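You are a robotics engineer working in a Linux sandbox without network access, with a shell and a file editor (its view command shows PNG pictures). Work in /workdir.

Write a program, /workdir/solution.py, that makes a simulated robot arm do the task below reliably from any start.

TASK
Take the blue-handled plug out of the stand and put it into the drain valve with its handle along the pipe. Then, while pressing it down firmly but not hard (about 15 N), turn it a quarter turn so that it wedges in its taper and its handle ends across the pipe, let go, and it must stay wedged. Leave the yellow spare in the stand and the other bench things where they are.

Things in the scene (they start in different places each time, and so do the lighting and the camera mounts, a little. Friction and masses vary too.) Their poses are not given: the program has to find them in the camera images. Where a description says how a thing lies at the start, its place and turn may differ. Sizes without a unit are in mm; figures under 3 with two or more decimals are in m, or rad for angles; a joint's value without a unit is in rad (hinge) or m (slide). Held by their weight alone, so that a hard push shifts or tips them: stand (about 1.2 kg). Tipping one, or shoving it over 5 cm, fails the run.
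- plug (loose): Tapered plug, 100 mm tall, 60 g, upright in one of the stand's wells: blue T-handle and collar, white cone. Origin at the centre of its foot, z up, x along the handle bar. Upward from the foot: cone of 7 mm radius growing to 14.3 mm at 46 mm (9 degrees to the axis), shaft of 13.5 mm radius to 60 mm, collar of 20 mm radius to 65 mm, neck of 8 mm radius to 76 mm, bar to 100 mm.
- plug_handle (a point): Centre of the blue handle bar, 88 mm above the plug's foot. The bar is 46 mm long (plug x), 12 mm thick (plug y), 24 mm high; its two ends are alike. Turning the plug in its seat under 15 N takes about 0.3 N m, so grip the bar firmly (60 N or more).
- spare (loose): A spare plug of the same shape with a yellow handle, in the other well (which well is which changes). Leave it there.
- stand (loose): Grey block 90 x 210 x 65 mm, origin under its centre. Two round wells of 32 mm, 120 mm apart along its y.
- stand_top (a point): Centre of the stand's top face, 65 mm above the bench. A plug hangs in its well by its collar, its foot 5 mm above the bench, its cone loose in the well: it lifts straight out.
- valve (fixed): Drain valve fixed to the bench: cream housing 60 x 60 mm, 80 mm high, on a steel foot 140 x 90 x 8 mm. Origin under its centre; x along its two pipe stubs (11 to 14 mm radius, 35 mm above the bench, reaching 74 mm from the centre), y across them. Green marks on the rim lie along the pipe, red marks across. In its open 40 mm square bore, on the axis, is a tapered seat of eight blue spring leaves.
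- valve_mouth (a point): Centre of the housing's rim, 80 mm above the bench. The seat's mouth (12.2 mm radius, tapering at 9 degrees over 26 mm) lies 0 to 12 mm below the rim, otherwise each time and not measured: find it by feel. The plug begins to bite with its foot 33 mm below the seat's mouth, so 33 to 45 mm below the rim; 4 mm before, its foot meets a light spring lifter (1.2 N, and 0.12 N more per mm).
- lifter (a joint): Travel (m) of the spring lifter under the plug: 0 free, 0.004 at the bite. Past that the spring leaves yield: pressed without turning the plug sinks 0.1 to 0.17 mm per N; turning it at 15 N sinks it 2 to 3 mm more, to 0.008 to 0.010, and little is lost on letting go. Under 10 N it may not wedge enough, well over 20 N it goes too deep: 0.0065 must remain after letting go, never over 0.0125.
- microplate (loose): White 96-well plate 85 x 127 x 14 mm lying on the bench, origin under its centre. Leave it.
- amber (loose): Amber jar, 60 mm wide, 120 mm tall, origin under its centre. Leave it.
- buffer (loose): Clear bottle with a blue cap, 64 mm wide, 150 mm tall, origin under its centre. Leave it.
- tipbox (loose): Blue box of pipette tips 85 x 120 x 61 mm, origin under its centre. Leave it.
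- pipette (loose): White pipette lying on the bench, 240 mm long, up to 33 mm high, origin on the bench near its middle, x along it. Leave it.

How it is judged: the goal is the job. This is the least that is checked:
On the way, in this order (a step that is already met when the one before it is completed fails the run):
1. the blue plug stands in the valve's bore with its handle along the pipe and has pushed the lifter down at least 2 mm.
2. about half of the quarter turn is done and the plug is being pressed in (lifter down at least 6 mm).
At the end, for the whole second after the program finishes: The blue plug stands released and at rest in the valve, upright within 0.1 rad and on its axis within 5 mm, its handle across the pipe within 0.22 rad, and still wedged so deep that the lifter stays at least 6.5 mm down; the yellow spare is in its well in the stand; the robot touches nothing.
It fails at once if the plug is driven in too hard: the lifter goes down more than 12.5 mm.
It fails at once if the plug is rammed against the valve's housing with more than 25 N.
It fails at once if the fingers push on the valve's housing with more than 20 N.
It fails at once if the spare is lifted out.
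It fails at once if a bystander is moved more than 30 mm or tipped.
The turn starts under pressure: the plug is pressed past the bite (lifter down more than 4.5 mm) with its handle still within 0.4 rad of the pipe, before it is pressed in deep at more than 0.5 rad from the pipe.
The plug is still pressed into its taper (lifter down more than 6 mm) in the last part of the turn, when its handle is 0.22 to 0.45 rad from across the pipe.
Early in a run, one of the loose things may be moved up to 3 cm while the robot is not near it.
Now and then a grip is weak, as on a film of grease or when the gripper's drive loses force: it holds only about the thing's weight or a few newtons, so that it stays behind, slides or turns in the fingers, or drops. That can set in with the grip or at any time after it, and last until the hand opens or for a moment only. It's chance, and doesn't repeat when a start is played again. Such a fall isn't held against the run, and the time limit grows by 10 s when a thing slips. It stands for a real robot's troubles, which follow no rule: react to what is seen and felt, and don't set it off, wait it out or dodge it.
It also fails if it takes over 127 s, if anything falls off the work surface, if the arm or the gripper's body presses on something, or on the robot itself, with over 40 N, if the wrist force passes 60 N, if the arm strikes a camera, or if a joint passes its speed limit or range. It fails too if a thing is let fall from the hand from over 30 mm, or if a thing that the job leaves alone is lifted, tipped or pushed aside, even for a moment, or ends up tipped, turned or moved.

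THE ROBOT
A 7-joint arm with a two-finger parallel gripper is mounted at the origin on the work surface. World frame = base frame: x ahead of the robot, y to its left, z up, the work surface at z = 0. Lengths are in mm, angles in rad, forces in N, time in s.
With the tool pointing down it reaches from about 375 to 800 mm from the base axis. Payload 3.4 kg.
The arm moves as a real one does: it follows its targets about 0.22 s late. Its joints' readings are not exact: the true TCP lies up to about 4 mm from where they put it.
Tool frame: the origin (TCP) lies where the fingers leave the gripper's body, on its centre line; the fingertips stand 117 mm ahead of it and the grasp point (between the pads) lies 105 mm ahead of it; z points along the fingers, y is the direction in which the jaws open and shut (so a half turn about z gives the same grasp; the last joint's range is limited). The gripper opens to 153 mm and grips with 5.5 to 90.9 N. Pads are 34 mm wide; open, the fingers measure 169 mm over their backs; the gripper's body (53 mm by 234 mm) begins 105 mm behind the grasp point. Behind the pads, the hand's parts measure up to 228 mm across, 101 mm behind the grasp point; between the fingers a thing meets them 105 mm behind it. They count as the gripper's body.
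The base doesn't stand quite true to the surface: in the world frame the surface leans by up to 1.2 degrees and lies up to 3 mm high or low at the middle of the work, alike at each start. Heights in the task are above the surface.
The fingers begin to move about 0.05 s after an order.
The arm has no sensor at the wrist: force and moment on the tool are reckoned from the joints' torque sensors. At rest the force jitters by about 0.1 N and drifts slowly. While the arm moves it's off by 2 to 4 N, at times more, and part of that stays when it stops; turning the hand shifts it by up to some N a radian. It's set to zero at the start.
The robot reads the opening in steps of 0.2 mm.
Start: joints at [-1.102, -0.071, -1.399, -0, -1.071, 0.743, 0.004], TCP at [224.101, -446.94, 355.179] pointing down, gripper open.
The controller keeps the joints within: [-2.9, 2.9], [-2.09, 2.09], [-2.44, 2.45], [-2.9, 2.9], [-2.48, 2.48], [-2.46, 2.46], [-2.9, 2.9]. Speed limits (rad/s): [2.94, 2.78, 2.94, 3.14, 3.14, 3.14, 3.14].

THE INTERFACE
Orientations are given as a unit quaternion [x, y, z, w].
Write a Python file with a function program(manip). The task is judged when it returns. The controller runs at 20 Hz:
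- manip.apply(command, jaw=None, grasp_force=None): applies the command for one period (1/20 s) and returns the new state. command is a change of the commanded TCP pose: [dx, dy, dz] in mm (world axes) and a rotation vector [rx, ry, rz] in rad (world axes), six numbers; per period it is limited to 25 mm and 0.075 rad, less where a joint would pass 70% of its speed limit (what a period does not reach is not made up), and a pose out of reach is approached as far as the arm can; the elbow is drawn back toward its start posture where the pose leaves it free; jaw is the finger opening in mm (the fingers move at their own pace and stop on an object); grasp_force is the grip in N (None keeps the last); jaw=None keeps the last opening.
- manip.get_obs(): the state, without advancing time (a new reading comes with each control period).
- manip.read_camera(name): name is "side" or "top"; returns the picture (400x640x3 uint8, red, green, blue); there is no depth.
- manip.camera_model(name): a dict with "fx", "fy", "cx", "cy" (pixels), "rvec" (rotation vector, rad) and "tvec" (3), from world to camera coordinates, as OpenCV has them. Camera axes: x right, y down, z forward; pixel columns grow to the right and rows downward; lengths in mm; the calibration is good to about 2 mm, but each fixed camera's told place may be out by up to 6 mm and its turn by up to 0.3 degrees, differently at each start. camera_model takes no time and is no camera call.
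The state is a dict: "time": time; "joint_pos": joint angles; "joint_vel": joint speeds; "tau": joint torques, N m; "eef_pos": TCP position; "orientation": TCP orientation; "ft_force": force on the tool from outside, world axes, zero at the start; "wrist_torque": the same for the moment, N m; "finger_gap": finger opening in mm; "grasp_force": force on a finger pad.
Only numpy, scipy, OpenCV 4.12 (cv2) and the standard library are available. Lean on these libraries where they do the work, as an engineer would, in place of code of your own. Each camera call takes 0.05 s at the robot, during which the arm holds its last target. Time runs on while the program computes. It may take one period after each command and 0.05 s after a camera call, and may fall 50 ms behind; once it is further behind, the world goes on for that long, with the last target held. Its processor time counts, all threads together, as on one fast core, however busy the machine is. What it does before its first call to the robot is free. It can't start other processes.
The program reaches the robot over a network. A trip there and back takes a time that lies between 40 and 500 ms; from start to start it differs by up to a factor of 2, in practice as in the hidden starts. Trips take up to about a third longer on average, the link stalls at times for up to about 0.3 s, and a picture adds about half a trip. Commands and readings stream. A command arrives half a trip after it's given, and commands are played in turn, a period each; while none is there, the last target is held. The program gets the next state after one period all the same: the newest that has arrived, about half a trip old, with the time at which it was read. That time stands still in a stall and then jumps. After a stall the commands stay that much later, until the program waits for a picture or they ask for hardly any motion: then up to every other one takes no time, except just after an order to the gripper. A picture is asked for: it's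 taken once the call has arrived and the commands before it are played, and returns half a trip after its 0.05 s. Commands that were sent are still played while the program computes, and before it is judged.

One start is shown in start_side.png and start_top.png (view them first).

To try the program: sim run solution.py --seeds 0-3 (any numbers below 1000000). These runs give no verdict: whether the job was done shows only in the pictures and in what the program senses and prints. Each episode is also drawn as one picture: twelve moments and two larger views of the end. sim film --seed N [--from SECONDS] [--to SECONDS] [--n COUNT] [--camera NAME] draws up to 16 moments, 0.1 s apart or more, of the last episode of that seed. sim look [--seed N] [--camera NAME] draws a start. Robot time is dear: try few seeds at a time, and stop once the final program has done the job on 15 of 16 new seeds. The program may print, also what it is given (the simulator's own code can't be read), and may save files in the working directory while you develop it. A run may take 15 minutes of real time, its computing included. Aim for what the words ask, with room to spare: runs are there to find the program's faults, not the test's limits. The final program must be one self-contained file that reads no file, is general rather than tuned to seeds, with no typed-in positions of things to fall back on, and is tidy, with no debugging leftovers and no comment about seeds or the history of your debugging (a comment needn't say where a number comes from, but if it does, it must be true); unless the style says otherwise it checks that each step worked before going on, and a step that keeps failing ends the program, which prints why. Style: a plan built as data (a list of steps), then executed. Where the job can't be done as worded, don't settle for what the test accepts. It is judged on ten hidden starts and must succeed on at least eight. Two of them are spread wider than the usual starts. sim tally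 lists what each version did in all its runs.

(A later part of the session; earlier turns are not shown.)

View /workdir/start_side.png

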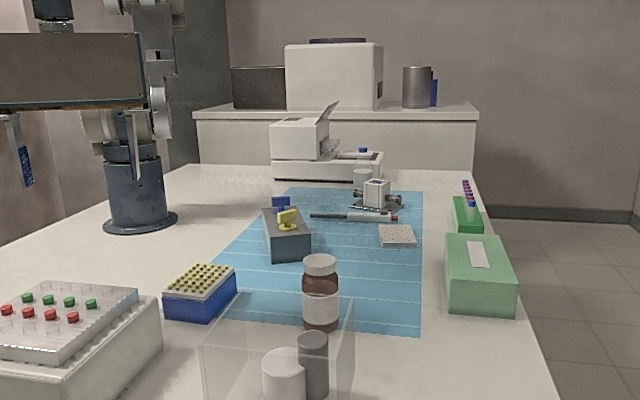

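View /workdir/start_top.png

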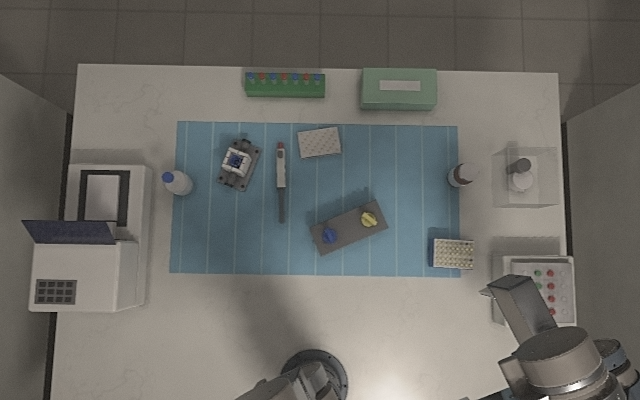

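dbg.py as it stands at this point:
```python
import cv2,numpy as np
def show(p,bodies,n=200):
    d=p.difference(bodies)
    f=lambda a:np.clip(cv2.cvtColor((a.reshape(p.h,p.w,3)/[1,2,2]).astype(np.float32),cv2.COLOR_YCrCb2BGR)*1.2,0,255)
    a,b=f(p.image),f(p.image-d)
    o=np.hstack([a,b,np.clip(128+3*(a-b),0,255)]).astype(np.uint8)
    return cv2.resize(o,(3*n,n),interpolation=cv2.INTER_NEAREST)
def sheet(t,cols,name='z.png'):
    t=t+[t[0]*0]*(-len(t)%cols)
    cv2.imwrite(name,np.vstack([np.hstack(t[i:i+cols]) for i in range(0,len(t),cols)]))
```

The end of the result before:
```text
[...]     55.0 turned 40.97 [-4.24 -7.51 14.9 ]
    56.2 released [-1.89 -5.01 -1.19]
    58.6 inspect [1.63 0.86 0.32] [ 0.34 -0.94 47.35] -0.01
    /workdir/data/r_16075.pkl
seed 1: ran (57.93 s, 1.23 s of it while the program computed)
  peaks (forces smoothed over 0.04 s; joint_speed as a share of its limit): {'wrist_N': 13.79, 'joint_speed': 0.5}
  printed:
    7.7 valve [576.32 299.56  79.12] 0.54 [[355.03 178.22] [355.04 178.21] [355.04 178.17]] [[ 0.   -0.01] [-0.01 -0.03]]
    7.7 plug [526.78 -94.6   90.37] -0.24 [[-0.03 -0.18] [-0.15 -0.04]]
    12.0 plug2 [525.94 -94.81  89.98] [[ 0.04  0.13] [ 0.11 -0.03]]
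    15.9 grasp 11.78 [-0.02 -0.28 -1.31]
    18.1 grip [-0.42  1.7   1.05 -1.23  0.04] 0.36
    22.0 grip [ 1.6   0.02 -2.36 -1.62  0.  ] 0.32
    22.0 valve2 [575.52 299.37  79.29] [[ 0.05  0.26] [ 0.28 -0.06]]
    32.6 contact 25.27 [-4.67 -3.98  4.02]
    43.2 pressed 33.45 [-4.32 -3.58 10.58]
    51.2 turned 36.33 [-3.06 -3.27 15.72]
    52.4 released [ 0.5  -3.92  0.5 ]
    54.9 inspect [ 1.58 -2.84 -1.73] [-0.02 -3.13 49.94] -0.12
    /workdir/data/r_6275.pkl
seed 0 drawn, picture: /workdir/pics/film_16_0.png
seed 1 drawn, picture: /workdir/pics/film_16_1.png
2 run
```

```bash
cd /workdir; python3 -c "import matplotlib" ; cat > tr.py <<'E'
import pickle,sys,numpy as np
from scipy.spatial.transform import Rotation
np.set_printoptions(precision=2,suppress=True,linewidth=200,floatmode='fixed')
d=pickle.load(open(sys.argv[1],'rb'));a,b,k=sys.argv[2],sys.argv[3],int(sys.argv[4])
st=[(i,n[1]) for i,n in d['notes'] if n[0]=='STEP']
i0=[i for i,n in st if n==a][0];i1=([i for i,n in st if n==b and i>i0]+[len(d['log'])])[0]
C=np.cumsum([l[0] for l in d['log']],0);P0=d['log'][0][3]['eef_pos'];nm=dict(st)
ref=C[i0,:3]+P0
for i in range(i0,i1):
    if i in nm: print('--',nm[i])
    o=d['log'][i][3]
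    if (i-i0)%k==0: print('%.2f'%o['time'],C[i,:3]+P0-ref,o['eef_pos']-ref,'yaw %.2f'%(C[i,5]-C[i0,5]),'j7 %.2f'%o['joint_pos'][6],o['ft_force'],o['wrist_torque'],'%.1f %.0f'%(o['finger_gap'],o['grasp_force']))
E
python3 tr.py data/r_16075.pkl insert inspect 8;python3 tr.py data/r_6275.pkl insert inspect 8; python3 -c "
import pickle;from dbg import *
sheet([t for f in ('16075','6275') for t in pickle.load(open(f'data/r_{f}.pkl','rb'))['tiles']],2)"
```

View /workdir/z.png

View /workdir/pics/film_16_1.png

```text
-- insert
24.45 [0.00 0.00 0.00] [ 0.21 -0.08  0.75] yaw 0.00 j7 1.12 [-2.85 -1.15 -0.38] [-0.19  0.51 -0.05] 11.8 80
24.82 [ -2.02   1.11 -11.14] [ 0.19 -0.10  0.69] yaw 0.00 j7 1.12 [-2.90 -0.97 -0.38] [-0.17  0.52 -0.06] 11.8 80
25.23 [ -2.02   1.11 -12.74] [-0.74  0.55 -4.24] yaw 0.00 j7 1.12 [-2.96 -0.46  0.01] [-0.07  0.55 -0.09] 11.8 80
25.63 [ -2.02   1.11 -14.34] [ -1.92   1.14 -11.06] yaw 0.00 j7 1.13 [-2.70 -0.26  0.96] [-0.07  0.54 -0.08] 11.8 80
26.04 [ -2.02   1.11 -15.94] [ -2.01   1.07 -12.90] yaw 0.00 j7 1.13 [-2.64  0.06  2.09] [-0.06  0.56 -0.09] 11.8 80
26.44 [ -2.02   1.11 -17.54] [ -2.02   1.08 -14.37] yaw 0.00 j7 1.13 [-3.14 -0.65  1.30] [-0.17  0.63 -0.08] 11.8 80
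26.83 [ -2.02   1.11 -19.14] [ -2.03   1.07 -16.09] yaw 0.00 j7 1.13 [-3.00 -1.13  0.89] [-0.23  0.59 -0.06] 11.8 80
27.23 [ -2.02   1.11 -20.34] [ -2.03   1.07 -17.72] yaw 0.00 j7 1.13 [-2.82 -0.31  0.49] [-0.07  0.53 -0.08] 11.8 80
27.63 [ -2.02   1.11 -21.89] [ -1.99   1.10 -18.63] yaw 0.00 j7 1.13 [-2.67 -0.08  0.36] [-0.04  0.52 -0.08] 11.8 80
28.04 [ -2.02   1.11 -23.45] [ -2.02   1.08 -20.08] yaw 0.00 j7 1.13 [-3.22 -0.13  0.71] [-0.05  0.62 -0.10] 11.8 80
28.44 [ -2.02   1.11 -25.02] [ -2.04   1.07 -21.62] yaw 0.00 j7 1.13 [-2.83  0.06  0.53] [-0.01  0.54 -0.09] 11.8 80
28.83 [ -2.02   1.11 -26.55] [ -2.03   1.07 -23.14] yaw 0.00 j7 1.13 [-2.54  0.76  0.37] [ 0.11  0.50 -0.11] 11.8 80
29.24 [ -2.01   1.12 -28.03] [ -2.03   1.07 -24.74] yaw 0.00 j7 1.13 [-2.64 -0.07  0.56] [-0.04  0.52 -0.08] 11.8 80
29.64 [ -2.01   1.12 -29.57] [ -2.03   1.07 -26.27] yaw 0.00 j7 1.13 [-2.73  0.02 -0.01] [-0.01  0.51 -0.08] 11.8 80
30.02 [ -2.01   1.12 -31.09] [ -2.03   1.07 -27.69] yaw 0.00 j7 1.13 [-2.64  0.46  0.44] [ 0.05  0.51 -0.10] 11.8 80
30.44 [ -2.01   1.12 -32.39] [ -2.04   1.07 -29.30] yaw 0.00 j7 1.13 [-2.03  0.32  0.60] [ 0.03  0.41 -0.08] 11.8 80
30.84 [ -2.01   1.12 -33.84] [ -2.03   1.07 -30.81] yaw 0.00 j7 1.13 [-2.04  0.41  1.40] [ 0.02  0.44 -0.08] 11.8 80
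31.24 [ -2.01   1.12 -35.33] [ -2.03   1.07 -32.30] yaw 0.00 j7 1.13 [-2.05  0.07  0.99] [-0.04  0.42 -0.07] 11.8 80
31.64 [ -2.01   1.12 -36.81] [ -2.03   1.07 -33.75] yaw 0.00 j7 1.13 [-2.50 -0.09  1.25] [-0.06  0.52 -0.07] 11.8 80
32.04 [ -2.01   1.12 -38.31] [ -2.03   1.08 -35.24] yaw 0.00 j7 1.13 [-1.98  0.17  1.26] [-0.03  0.43 -0.07] 11.8 80
32.44 [ -2.01   1.12 -39.79] [ -2.03   1.07 -36.72] yaw 0.00 j7 1.13 [-2.33  0.31  1.01] [ 0.02  0.48 -0.09] 11.8 80
32.84 [ -2.01   1.12 -41.32] [ -2.04   1.07 -38.21] yaw 0.00 j7 1.13 [-3.14 -0.14  1.61] [-0.08  0.64 -0.10] 11.8 80
33.25 [ -2.01   1.12 -42.89] [ -2.03   1.07 -39.73] yaw 0.00 j7 1.13 [-3.08 -0.01  1.70] [-0.06  0.63 -0.10] 11.8 80
33.65 [ -2.01   1.12 -44.42] [ -2.03   1.08 -41.27] yaw 0.00 j7 1.13 [-2.86  0.40  1.08] [ 0.02  0.57 -0.11] 11.8 80
34.04 [ -2.01   1.12 -45.94] [ -2.03   1.07 -42.80] yaw 0.00 j7 1.13 [-2.87 -0.07  1.19] [-0.06  0.58 -0.09] 11.8 80
34.43 [ -2.01   1.12 -47.49] [ -2.05   1.06 -44.30] yaw 0.00 j7 1.13 [-2.46 -0.37  1.18] [-0.11  0.50 -0.07] 11.8 80
34.84 [ -2.01   1.12 -48.56] [ -2.14   1.02 -45.88] yaw 0.00 j7 1.13 [-3.11 -0.29  2.07] [-0.14  0.72 -0.08] 11.8 80
35.23 [ -2.01   1.12 -49.35] [ -2.21   0.98 -47.41] yaw 0.00 j7 1.13 [-3.81 -0.17  1.84] [-0.12  0.96 -0.09] 11.8 80
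35.65 [ -2.01   1.12 -50.12] [ -2.28   1.00 -48.66] yaw 0.00 j7 1.13 [-5.04 -1.10  2.05] [-0.31  1.28 -0.08] 11.8 80
36.03 [ -2.03   1.11 -50.77] [ -2.29   1.00 -49.42] yaw 0.00 j7 1.13 [-6.52 -1.50  3.51] [-0.44  1.71 -0.09] 11.8 80
36.44 [ -2.08   1.10 -51.32] [ -2.30   1.00 -50.18] yaw 0.00 j7 1.13 [-7.62 -1.39  3.77] [-0.45  2.03 -0.11] 11.8 80
36.85 [ -2.15   1.10 -51.76] [ -2.34   0.97 -50.81] yaw 0.00 j7 1.13 [-8.06 -1.24  4.32] [-0.43  2.16 -0.13] 11.8 80
37.24 [ -2.22   1.09 -52.19] [ -2.40   0.94 -51.32] yaw 0.00 j7 1.13 [-7.94 -1.52  4.32] [-0.48  2.15 -0.10] 11.8 80
37.64 [ -2.30   1.07 -52.62] [ -2.46   0.90 -51.75] yaw 0.00 j7 1.13 [-7.74 -1.86  4.85] [-0.52  2.13 -0.08] 11.8 80
-- press
38.04 [ -2.32   1.07 -52.78] [ -2.50   0.90 -52.09] yaw 0.00 j7 1.13 [-8.08 -1.69  5.71] [-0.51  2.20 -0.10] 11.8 80
38.44 [ -2.33   1.07 -52.83] [ -2.56   0.86 -52.51] yaw 0.00 j7 1.13 [-7.52 -2.01  5.67] [-0.55  2.10 -0.06] 11.8 80
38.85 [ -2.40   1.05 -53.21] [ -2.57   0.86 -52.58] yaw 0.00 j7 1.13 [-7.47 -2.04  5.55] [-0.57  2.09 -0.07] 11.8 80
39.24 [ -2.47   1.03 -53.59] [ -2.60   0.85 -52.74] yaw 0.00 j7 1.13 [-7.68 -1.66  5.52] [-0.50  2.12 -0.08] 11.8 80
39.64 [ -2.53   1.01 -53.96] [ -2.65   0.81 -53.12] yaw 0.00 j7 1.13 [-7.60 -1.27  5.86] [-0.44  2.12 -0.09] 11.8 80
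40.02 [ -2.60   1.01 -54.33] [ -2.71   0.78 -53.48] yaw 0.00 j7 1.13 [-7.58 -1.11  5.85] [-0.39  2.10 -0.09] 11.8 80
40.45 [ -2.67   1.00 -54.70] [ -2.76   0.74 -53.87] yaw 0.00 j7 1.13 [-7.88 -0.88  6.14] [-0.35  2.17 -0.11] 11.8 80
40.84 [ -2.74   1.00 -55.05] [ -2.82   0.73 -54.22] yaw 0.00 j7 1.13 [-8.00 -0.51  6.36] [-0.29  2.19 -0.12] 11.8 80
41.25 [ -2.82   1.00 -55.39] [ -2.88   0.70 -54.58] yaw 0.00 j7 1.13 [-7.98 -0.51  6.55] [-0.28  2.19 -0.13] 11.8 80
41.63 [ -2.90   1.01 -55.73] [ -2.93   0.67 -54.91] yaw 0.00 j7 1.13 [-8.09 -0.12  6.64] [-0.19  2.23 -0.14] 11.8 80
42.05 [ -2.98   1.02 -56.07] [ -2.99   0.65 -55.26] yaw 0.00 j7 1.13 [-8.12 -0.31  6.73] [-0.21  2.22 -0.13] 11.8 80
42.44 [ -3.06   1.02 -56.40] [ -3.03   0.62 -55.57] yaw 0.00 j7 1.13 [-8.09 -0.55  7.26] [-0.24  2.22 -0.12] 11.8 80
42.83 [ -3.13   1.03 -56.72] [ -3.08   0.60 -55.86] yaw 0.00 j7 1.13 [-7.93 -0.52  7.91] [-0.25  2.22 -0.12] 11.8 80
43.25 [ -3.21   1.03 -57.00] [ -3.11   0.58 -56.15] yaw 0.00 j7 1.13 [-8.09 -0.66  8.84] [-0.27  2.24 -0.11] 11.8 80
43.62 [ -3.29   1.03 -57.26] [ -3.13   0.56 -56.38] yaw 0.00 j7 1.13 [-8.42 -0.63  9.81] [-0.27  2.31 -0.13] 11.8 80
44.04 [ -3.37   1.03 -57.45] [ -3.15   0.55 -56.61] yaw 0.00 j7 1.13 [-8.41 -1.07 10.95] [-0.35  2.33 -0.12] 11.8 80
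44.43 [ -3.46   1.03 -57.63] [ -3.16   0.54 -56.79] yaw 0.00 j7 1.13 [-8.56 -1.18 11.89] [-0.36  2.35 -0.13] 11.8 80
44.84 [ -3.55   1.02 -57.77] [ -3.17   0.54 -56.95] yaw 0.00 j7 1.13 [-8.71 -1.25 12.81] [-0.39  2.38 -0.13] 11.8 80
45.24 [ -3.64   1.01 -57.88] [ -3.18   0.53 -57.07] yaw 0.00 j7 1.13 [-8.58 -1.70 13.42] [-0.44  2.34 -0.11] 11.8 80
45.64 [ -3.73   0.99 -57.97] [ -3.21   0.50 -57.14] yaw 0.00 j7 1.13 [-8.57 -1.70 13.57] [-0.46  2.33 -0.12] 11.8 80
46.05 [ -3.82   0.97 -58.05] [ -3.25   0.52 -57.18] yaw 0.00 j7 1.13 [-8.24 -2.18 14.05] [-0.61  2.24 -0.12] 11.8 80
46.44 [ -3.90   0.95 -58.11] [ -3.29   0.52 -57.22] yaw 0.00 j7 1.13 [-8.13 -2.44 14.46] [-0.69  2.20 -0.13] 11.8 80
46.83 [ -3.98   0.92 -58.17] [ -3.32   0.51 -57.25] yaw 0.00 j7 1.13 [-7.83 -2.61 14.75] [-0.74  2.13 -0.11] 11.8 80
-- turn
47.23 [ -4.06   0.88 -58.23] [ -3.35   0.50 -57.27] yaw 0.00 j7 1.13 [-7.72 -2.66 14.97] [-0.76  2.10 -0.11] 11.8 80
47.63 [ -4.15   0.82 -58.29] [ -3.38   0.49 -57.29] yaw 0.03 j7 1.13 [-7.58 -2.75 15.15] [-0.78  2.06 -0.12] 11.8 80
48.03 [ -4.25   0.74 -58.35] [ -3.41   0.47 -57.38] yaw 0.08 j7 1.13 [-6.61 -2.73 14.62] [-0.77  1.89 -0.13] 11.8 80
48.44 [ -4.35   0.62 -58.47] [ -3.49   0.42 -57.60] yaw 0.15 j7 1.10 [-6.73 -3.03 13.12] [-0.82  1.89 -0.18] 11.8 80
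48.84 [ -4.45   0.49 -58.69] [ -3.60   0.36 -57.80] yaw 0.25 j7 1.04 [-6.51 -1.79 12.19] [-0.60  1.84 -0.22] 11.8 80
49.24 [ -4.53   0.34 -58.96] [ -3.74   0.32 -57.99] yaw 0.36 j7 0.96 [-6.97 -2.85 11.92] [-0.88  1.87 -0.28] 11.8 80
49.64 [ -4.62   0.15 -59.24] [ -3.81   0.13 -58.19] yaw 0.48 j7 0.86 [-6.66 -4.56 10.93] [-1.16  1.77 -0.25] 11.8 80
50.04 [ -4.68  -0.08 -59.52] [ -3.88  -0.08 -58.40] yaw 0.61 j7 0.74 [-6.88 -4.35 12.29] [-1.18  1.83 -0.28] 11.8 80
50.44 [ -4.74  -0.31 -59.76] [ -3.92  -0.32 -58.62] yaw 0.74 j7 0.62 [-7.55 -4.85 12.57] [-1.28  1.95 -0.33] 11.8 80
50.73 [ -4.78  -0.55 -59.98] [ -3.94  -0.51 -58.79] yaw 0.88 j7 0.52 [-7.90 -5.99 12.81] [-1.50  2.00 -0.35] 11.8 80
51.24 [ -4.81  -0.80 -60.15] [ -3.93  -0.84 -59.03] yaw 1.01 j7 0.36 [-8.47 -6.01 13.52] [-1.57  2.08 -0.42] 11.8 80
51.64 [ -4.83  -1.04 -60.33] [ -3.90  -1.08 -59.18] yaw 1.14 j7 0.24 [-7.60 -7.01 13.70] [-1.76  1.91 -0.41] 11.8 80
52.04 [ -4.84  -1.29 -60.51] [ -3.84  -1.35 -59.33] yaw 1.26 j7 0.10 [-8.56 -8.62 12.73] [-2.02  2.03 -0.50] 11.8 80
52.43 [ -4.86  -1.54 -60.74] [ -3.76  -1.58 -59.46] yaw 1.36 j7 -0.02 [-8.93 -8.93 12.98] [-2.10  2.07 -0.55] 11.8 80
52.84 [ -4.87  -1.78 -60.93] [ -3.67  -1.81 -59.59] yaw 1.45 j7 -0.15 [-6.93 -8.98 13.59] [-2.12  1.70 -0.49] 11.8 80
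53.23 [ -4.89  -1.99 -61.05] [ -3.58  -1.99 -59.69] yaw 1.51 j7 -0.25 [-7.05 -8.73 15.22] [-2.12  1.67 -0.51] 11.8 80
53.64 [ -4.93  -2.19 -61.11] [ -3.50  -2.16 -59.80] yaw 1.56 j7 -0.34 [-7.63 -9.26 14.50] [-2.16  1.76 -0.56] 11.8 80
54.04 [ -5.01  -2.38 -61.20] [ -3.44  -2.30 -59.87] yaw 1.57 j7 -0.40 [-7.78 -9.85 15.14] [-2.27  1.75 -0.59] 11.8 80
54.44 [ -5.01  -2.38 -61.20] [ -3.40  -2.39 -59.90] yaw 1.57 j7 -0.44 [-6.97 -8.35 16.32] [-2.02  1.59 -0.53] 11.8 80
54.84 [ -5.01  -2.38 -61.20] [ -3.42  -2.46 -59.92] yaw 1.57 j7 -0.46 [-7.46 -8.57 16.13] [-2.00  1.68 -0.54] 11.8 80
-- release
55.24 [ -5.01  -2.38 -61.20] [ -3.42  -2.46 -59.92] yaw 1.57 j7 -0.46 [-7.42 -8.22 15.81] [-1.95  1.66 -0.55] 11.8 80
55.63 [ -5.01  -2.38 -61.20] [ -3.36  -2.43 -59.93] yaw 1.57 j7 -0.46 [-5.94 -7.67  5.55] [-1.36  0.80 -0.44] 12.1 3
56.05 [ -5.01  -2.38 -61.20] [ -4.50  -2.38 -61.30] yaw 1.57 j7 -0.46 [-5.26 -5.62  0.34] [-0.98  0.90 -0.37] 28.1 0
56.44 [ -5.01  -2.38 -48.70] [ -4.97  -2.60 -61.31] yaw 1.57 j7 -0.46 [-5.00 -5.74 -0.36] [-0.99  0.89 -0.37] 41.7 0
56.84 [-5.01 -2.38  6.30] [ -5.17  -2.54 -61.17] yaw 1.57 j7 -0.46 [-4.97 -5.78 -0.19] [-1.00  0.88 -0.37] 42.0 0
-- insert
22.89 [0.00 0.00 0.00] [-0.20 -0.17  0.74] yaw 0.00 j7 -0.06 [0.04 4.54 0.53] [ 0.08  0.13 -0.36] 11.8 80
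23.27 [ 5.21  3.41 -9.20] [-0.27 -0.21  0.71] yaw 0.00 j7 -0.06 [0.18 4.60 0.54] [ 0.08  0.13 -0.37] 11.8 80
23.69 [  5.21   3.41 -10.80] [ 3.40  2.18 -5.22] yaw 0.00 j7 -0.06 [1.31 4.59 0.38] [ 0.10  0.07 -0.34] 11.8 80
24.07 [  5.21   3.41 -12.40] [ 5.11  3.31 -9.28] yaw 0.00 j7 -0.06 [1.15 4.63 0.31] [ 0.10  0.05 -0.34] 11.8 80
24.48 [  5.21   3.41 -14.00] [  5.02   3.27 -11.07] yaw 0.00 j7 -0.06 [0.76 5.26 0.34] [ 0.11  0.06 -0.40] 11.8 80
24.89 [  5.21   3.41 -15.60] [  5.17   3.35 -12.82] yaw 0.00 j7 -0.06 [0.99 4.98 0.96] [ 0.10  0.09 -0.38] 11.8 80
25.29 [  5.21   3.41 -17.19] [  5.19   3.37 -14.45] yaw 0.00 j7 -0.06 [1.38 5.57 1.41] [ 0.10  0.13 -0.42] 11.8 80
25.68 [  5.21   3.41 -18.78] [  5.19   3.37 -16.02] yaw 0.00 j7 -0.06 [1.46 5.59 0.99] [ 0.12  0.09 -0.43] 11.8 80
26.07 [  5.21   3.41 -20.34] [  5.19   3.37 -17.57] yaw 0.00 j7 -0.06 [1.60 5.07 0.96] [ 0.09  0.08 -0.37] 11.8 80
26.49 [  5.21   3.41 -21.92] [  5.19   3.37 -19.22] yaw 0.00 j7 -0.06 [1.23 5.01 0.42] [ 0.11  0.06 -0.38] 11.8 80
26.88 [  5.21   3.41 -23.50] [  5.20   3.37 -20.75] yaw 0.00 j7 -0.06 [1.38 4.64 0.85] [ 0.09  0.08 -0.35] 11.8 80
27.28 [  5.21   3.41 -25.06] [  5.19   3.37 -22.33] yaw 0.00 j7 -0.06 [1.15 4.38 0.31] [ 0.10  0.04 -0.33] 11.8 80
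27.69 [  5.21   3.41 -26.63] [  5.19   3.37 -23.93] yaw 0.00 j7 -0.06 [0.89 4.60 0.71] [ 0.10  0.09 -0.36] 11.8 80
28.08 [  5.21   3.41 -28.22] [  5.19   3.37 -25.47] yaw 0.00 j7 -0.06 [1.36 5.01 0.90] [ 0.09  0.08 -0.36] 11.8 80
28.49 [  5.21   3.41 -29.78] [  5.19   3.37 -27.07] yaw 0.00 j7 -0.06 [1.59 4.36 0.94] [ 0.08  0.07 -0.32] 11.8 80
28.88 [  5.21   3.41 -31.32] [  5.19   3.36 -28.64] yaw 0.00 j7 -0.06 [1.45 4.85 0.22] [ 0.11  0.03 -0.37] 11.8 80
29.28 [  5.21   3.41 -32.87] [  5.19   3.37 -30.18] yaw 0.00 j7 -0.06 [1.70 5.60 0.34] [ 0.12  0.03 -0.42] 11.8 80
29.68 [  5.21   3.41 -34.44] [  5.20   3.37 -31.69] yaw 0.00 j7 -0.06 [1.60 5.44 0.86] [ 0.11  0.07 -0.41] 11.8 80
30.08 [  5.21   3.41 -36.02] [  5.16   3.35 -33.28] yaw 0.00 j7 -0.06 [0.65 4.65 1.16] [ 0.04  0.14 -0.37] 11.8 80
30.49 [  5.21   3.41 -37.61] [  5.09   3.28 -34.90] yaw 0.00 j7 -0.06 [0.86 5.52 1.21] [-0.08  0.24 -0.48] 11.8 80
30.88 [  5.21   3.41 -39.20] [  5.04   3.22 -36.46] yaw 0.00 j7 -0.06 [0.27 4.38 2.09] [-0.35  0.43 -0.44] 11.8 80
31.28 [  5.20   3.41 -40.67] [  5.00   3.18 -38.06] yaw 0.00 j7 -0.06 [-0.97  2.61  2.90] [-0.69  0.68 -0.41] 11.8 80
31.68 [  5.17   3.37 -41.73] [  4.93   3.14 -39.64] yaw 0.00 j7 -0.06 [-2.78  1.56  3.82] [-0.99  1.07 -0.41] 11.8 80
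32.08 [  5.11   3.30 -42.46] [  4.82   3.08 -40.98] yaw 0.00 j7 -0.06 [-3.45  1.34  4.34] [-1.10  1.22 -0.43] 11.8 80
32.48 [  5.03   3.23 -43.14] [  4.71   3.03 -41.89] yaw 0.00 j7 -0.06 [-3.76  1.30  4.87] [-1.13  1.29 -0.44] 11.8 80
-- press
32.88 [  5.01   3.22 -43.30] [  4.61   2.97 -42.60] yaw 0.00 j7 -0.06 [-3.97  1.01  5.04] [-1.15  1.31 -0.42] 11.8 80
33.27 [  4.99   3.20 -43.40] [  4.53   2.93 -43.16] yaw 0.00 j7 -0.06 [-4.15  0.85  5.10] [-1.18  1.31 -0.43] 11.8 80
33.69 [  4.89   3.11 -43.78] [  4.53   2.93 -43.18] yaw 0.00 j7 -0.06 [-4.30  0.72  5.19] [-1.20  1.36 -0.42] 11.8 80
34.09 [  4.80   3.03 -44.16] [  4.49   2.91 -43.46] yaw 0.00 j7 -0.06 [-4.03  0.44  5.33] [-1.25  1.33 -0.40] 11.8 80
34.48 [  4.71   2.94 -44.54] [  4.42   2.87 -43.93] yaw 0.00 j7 -0.06 [-3.96 -0.02  5.67] [-1.31  1.32 -0.38] 11.8 80
34.88 [  4.62   2.84 -44.90] [  4.35   2.80 -44.43] yaw 0.00 j7 -0.06 [-3.75  0.27  5.61] [-1.28  1.28 -0.40] 11.8 80
35.27 [  4.53   2.75 -45.26] [  4.28   2.75 -44.90] yaw 0.00 j7 -0.06 [-3.60  0.28  5.89] [-1.31  1.26 -0.41] 11.8 80
35.69 [  4.45   2.65 -45.62] [  4.22   2.70 -45.39] yaw 0.00 j7 -0.06 [-3.59  0.13  6.22] [-1.34  1.22 -0.41] 11.8 80
36.08 [  4.36   2.56 -45.94] [  4.18   2.66 -45.73] yaw 0.00 j7 -0.06 [-3.79 -0.01  7.48] [-1.38  1.25 -0.42] 11.8 80
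36.49 [  4.27   2.46 -46.24] [  4.11   2.61 -46.19] yaw 0.00 j7 -0.06 [-3.79  0.02  7.38] [-1.35  1.23 -0.40] 11.8 80
36.88 [  4.19   2.36 -46.55] [  4.05   2.56 -46.48] yaw 0.00 j7 -0.06 [-3.71 -0.29  7.33] [-1.35  1.20 -0.38] 11.8 80
37.28 [  4.11   2.25 -46.85] [  3.98   2.52 -46.76] yaw 0.00 j7 -0.06 [-3.32 -0.52  7.43] [-1.40  1.15 -0.37] 11.8 80
37.69 [  4.03   2.15 -47.15] [  3.92   2.47 -47.05] yaw 0.00 j7 -0.06 [-2.99 -0.45  7.22] [-1.40  1.11 -0.37] 11.8 80
38.08 [  3.96   2.05 -47.46] [  3.86   2.42 -47.33] yaw 0.00 j7 -0.06 [-2.88 -0.15  7.16] [-1.40  1.09 -0.40] 11.8 80
38.48 [  3.89   1.95 -47.77] [  3.79   2.38 -47.60] yaw 0.00 j7 -0.06 [-2.30 -0.49  7.15] [-1.40  1.04 -0.36] 11.8 80
38.88 [  3.84   1.84 -48.08] [  3.73   2.34 -47.89] yaw 0.00 j7 -0.06 [-2.13 -0.36  7.34] [-1.40  1.03 -0.38] 11.8 80
39.29 [  3.78   1.74 -48.38] [  3.68   2.27 -48.20] yaw 0.00 j7 -0.06 [-2.12  0.12  7.35] [-1.32  1.05 -0.39] 11.8 80
39.68 [  3.73   1.65 -48.69] [  3.64   2.19 -48.50] yaw 0.00 j7 -0.06 [-2.29  0.50  7.37] [-1.26  1.07 -0.41] 11.8 80
40.08 [  3.68   1.57 -48.99] [  3.60   2.12 -48.79] yaw 0.00 j7 -0.06 [-2.51  0.59  7.25] [-1.21  1.06 -0.40] 11.8 80
40.48 [  3.62   1.49 -49.30] [  3.56   2.06 -49.08] yaw 0.00 j7 -0.06 [-2.76  1.00  7.34] [-1.16  1.08 -0.43] 11.8 80
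40.88 [  3.56   1.42 -49.60] [  3.52   2.00 -49.34] yaw 0.00 j7 -0.06 [-2.53  1.28  7.65] [-1.12  1.09 -0.44] 11.8 80
41.29 [  3.50   1.35 -49.89] [  3.48   1.95 -49.58] yaw 0.00 j7 -0.06 [-2.34  1.40  8.23] [-1.09  1.11 -0.44] 11.8 80
41.68 [  3.44   1.29 -50.16] [  3.45   1.90 -49.79] yaw 0.00 j7 -0.06 [-2.84  1.46  9.01] [-1.08  1.16 -0.44] 11.8 80
42.08 [  3.38   1.22 -50.40] [  3.42   1.87 -49.95] yaw 0.00 j7 -0.06 [-2.82  1.55  9.74] [-1.04  1.20 -0.45] 11.8 80
42.49 [  3.32   1.16 -50.61] [  3.39   1.83 -50.09] yaw 0.00 j7 -0.06 [-3.08  1.68 10.47] [-1.01  1.24 -0.45] 11.8 80
42.89 [  3.25   1.10 -50.80] [  3.36   1.81 -50.19] yaw 0.00 j7 -0.06 [-3.48  1.59 10.87] [-0.98  1.26 -0.43] 11.8 80
-- turn
43.29 [  3.17   1.03 -51.00] [  3.34   1.78 -50.29] yaw -0.00 j7 -0.06 [-3.65  1.80 11.57] [-0.95  1.30 -0.45] 11.8 80
43.69 [  3.12   0.94 -51.26] [  3.31   1.75 -50.37] yaw -0.02 j7 -0.06 [-3.49  1.71 11.92] [-0.93  1.29 -0.44] 11.8 80
44.09 [  3.09   0.79 -51.50] [  3.27   1.72 -50.51] yaw -0.06 j7 -0.06 [-3.52  1.57 12.74] [-0.92  1.34 -0.39] 11.8 80
44.48 [  3.08   0.60 -51.71] [  3.24   1.67 -50.77] yaw -0.13 j7 -0.03 [-3.10  1.65 12.16] [-0.86  1.28 -0.35] 11.8 80
44.88 [  3.08   0.36 -52.01] [  3.22   1.58 -51.03] yaw -0.22 j7 0.03 [-2.61  0.60 11.34] [-0.81  1.20 -0.24] 11.8 80
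45.28 [  3.08   0.07 -52.31] [  3.22   1.46 -51.29] yaw -0.33 j7 0.10 [-2.25  1.68 12.02] [-0.74  1.23 -0.28] 11.8 80
45.67 [  3.07  -0.24 -52.59] [  3.23   1.34 -51.54] yaw -0.45 j7 0.19 [-2.56  1.14 11.38] [-0.69  1.17 -0.24] 11.8 80
46.08 [  3.02  -0.58 -52.86] [  3.22   1.18 -51.79] yaw -0.58 j7 0.31 [-3.70  1.89 11.15] [-0.60  1.15 -0.26] 11.8 80
46.48 [  2.93  -0.93 -53.11] [  3.21   1.02 -52.00] yaw -0.71 j7 0.43 [-2.38  1.74 12.50] [-0.46  1.25 -0.21] 11.8 80
46.89 [  2.81  -1.27 -53.33] [  3.18   0.85 -52.21] yaw -0.84 j7 0.56 [-1.48  1.83 12.57] [-0.32  1.25 -0.20] 11.8 80
47.28 [  2.66  -1.59 -53.54] [  3.13   0.68 -52.37] yaw -0.98 j7 0.69 [-2.25  2.16 11.88] [-0.22  1.25 -0.15] 11.8 80
47.67 [  2.47  -1.89 -53.76] [  3.07   0.52 -52.52] yaw -1.11 j7 0.83 [-2.05  1.45 12.87] [-0.08  1.34 -0.07] 11.8 80
48.08 [  2.28  -2.14 -53.93] [  2.98   0.37 -52.66] yaw -1.23 j7 0.96 [-1.58  2.38 13.54] [ 0.08  1.33 -0.13] 11.8 80
48.49 [  2.09  -2.36 -54.08] [  2.87   0.22 -52.78] yaw -1.33 j7 1.09 [-1.64  2.22 13.15] [ 0.16  1.26 -0.06] 11.8 80
48.89 [  1.90  -2.53 -54.24] [  2.77   0.10 -52.89] yaw -1.43 j7 1.20 [-1.91  1.96 13.52] [0.27 1.24 0.03] 11.8 80
49.29 [  1.74  -2.67 -54.38] [  2.66  -0.00 -52.97] yaw -1.50 j7 1.31 [-2.23  2.50 13.25] [0.32 1.18 0.06] 11.8 80
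49.68 [  1.61  -2.78 -54.55] [  2.57  -0.08 -53.03] yaw -1.55 j7 1.39 [-2.30  1.97 14.07] [0.41 1.17 0.10] 11.8 80
50.08 [  1.52  -2.87 -54.65] [  2.49  -0.15 -53.09] yaw -1.57 j7 1.45 [-2.74  1.82 14.65] [0.48 1.19 0.16] 11.8 80
50.48 [  1.51  -2.89 -54.67] [  2.44  -0.19 -53.13] yaw -1.57 j7 1.49 [-2.65  2.25 15.84] [0.58 1.19 0.15] 11.8 80
50.89 [  1.51  -2.89 -54.67] [  2.40  -0.21 -53.14] yaw -1.57 j7 1.51 [-2.09  1.72 16.51] [0.61 1.15 0.13] 11.8 80
-- release
51.28 [  1.51  -2.89 -54.67] [  2.40  -0.21 -53.14] yaw -1.57 j7 1.51 [-2.19  1.93 16.47] [0.63 1.19 0.10] 11.8 80
51.69 [  1.51  -2.89 -54.67] [  2.40  -0.21 -53.14] yaw -1.57 j7 1.51 [-2.21  1.95 16.45] [0.63 1.19 0.11] 11.8 80
52.09 [  1.51  -2.89 -54.67] [  1.83  -2.45 -54.81] yaw -1.57 j7 1.51 [1.11 1.40 1.62] [ 0.17  0.01 -0.13] 25.4 0
52.48 [  1.51  -2.89 -51.24] [  1.43  -2.95 -54.88] yaw -1.57 j7 1.51 [1.28 1.51 1.23] [ 0.14 -0.01 -0.13] 40.9 0
52.88 [ 1.51 -2.89  0.01] [  1.35  -3.01 -54.89] yaw -1.57 j7 1.51 [1.27 1.53 1.35] [ 0.15 -0.01 -0.14] 42.0 0
Traceback (most recent call last):
  File "<string>", line 1, in <module>
    import matplotlib
ModuleNotFoundError: No module named 'matplotlib'
```

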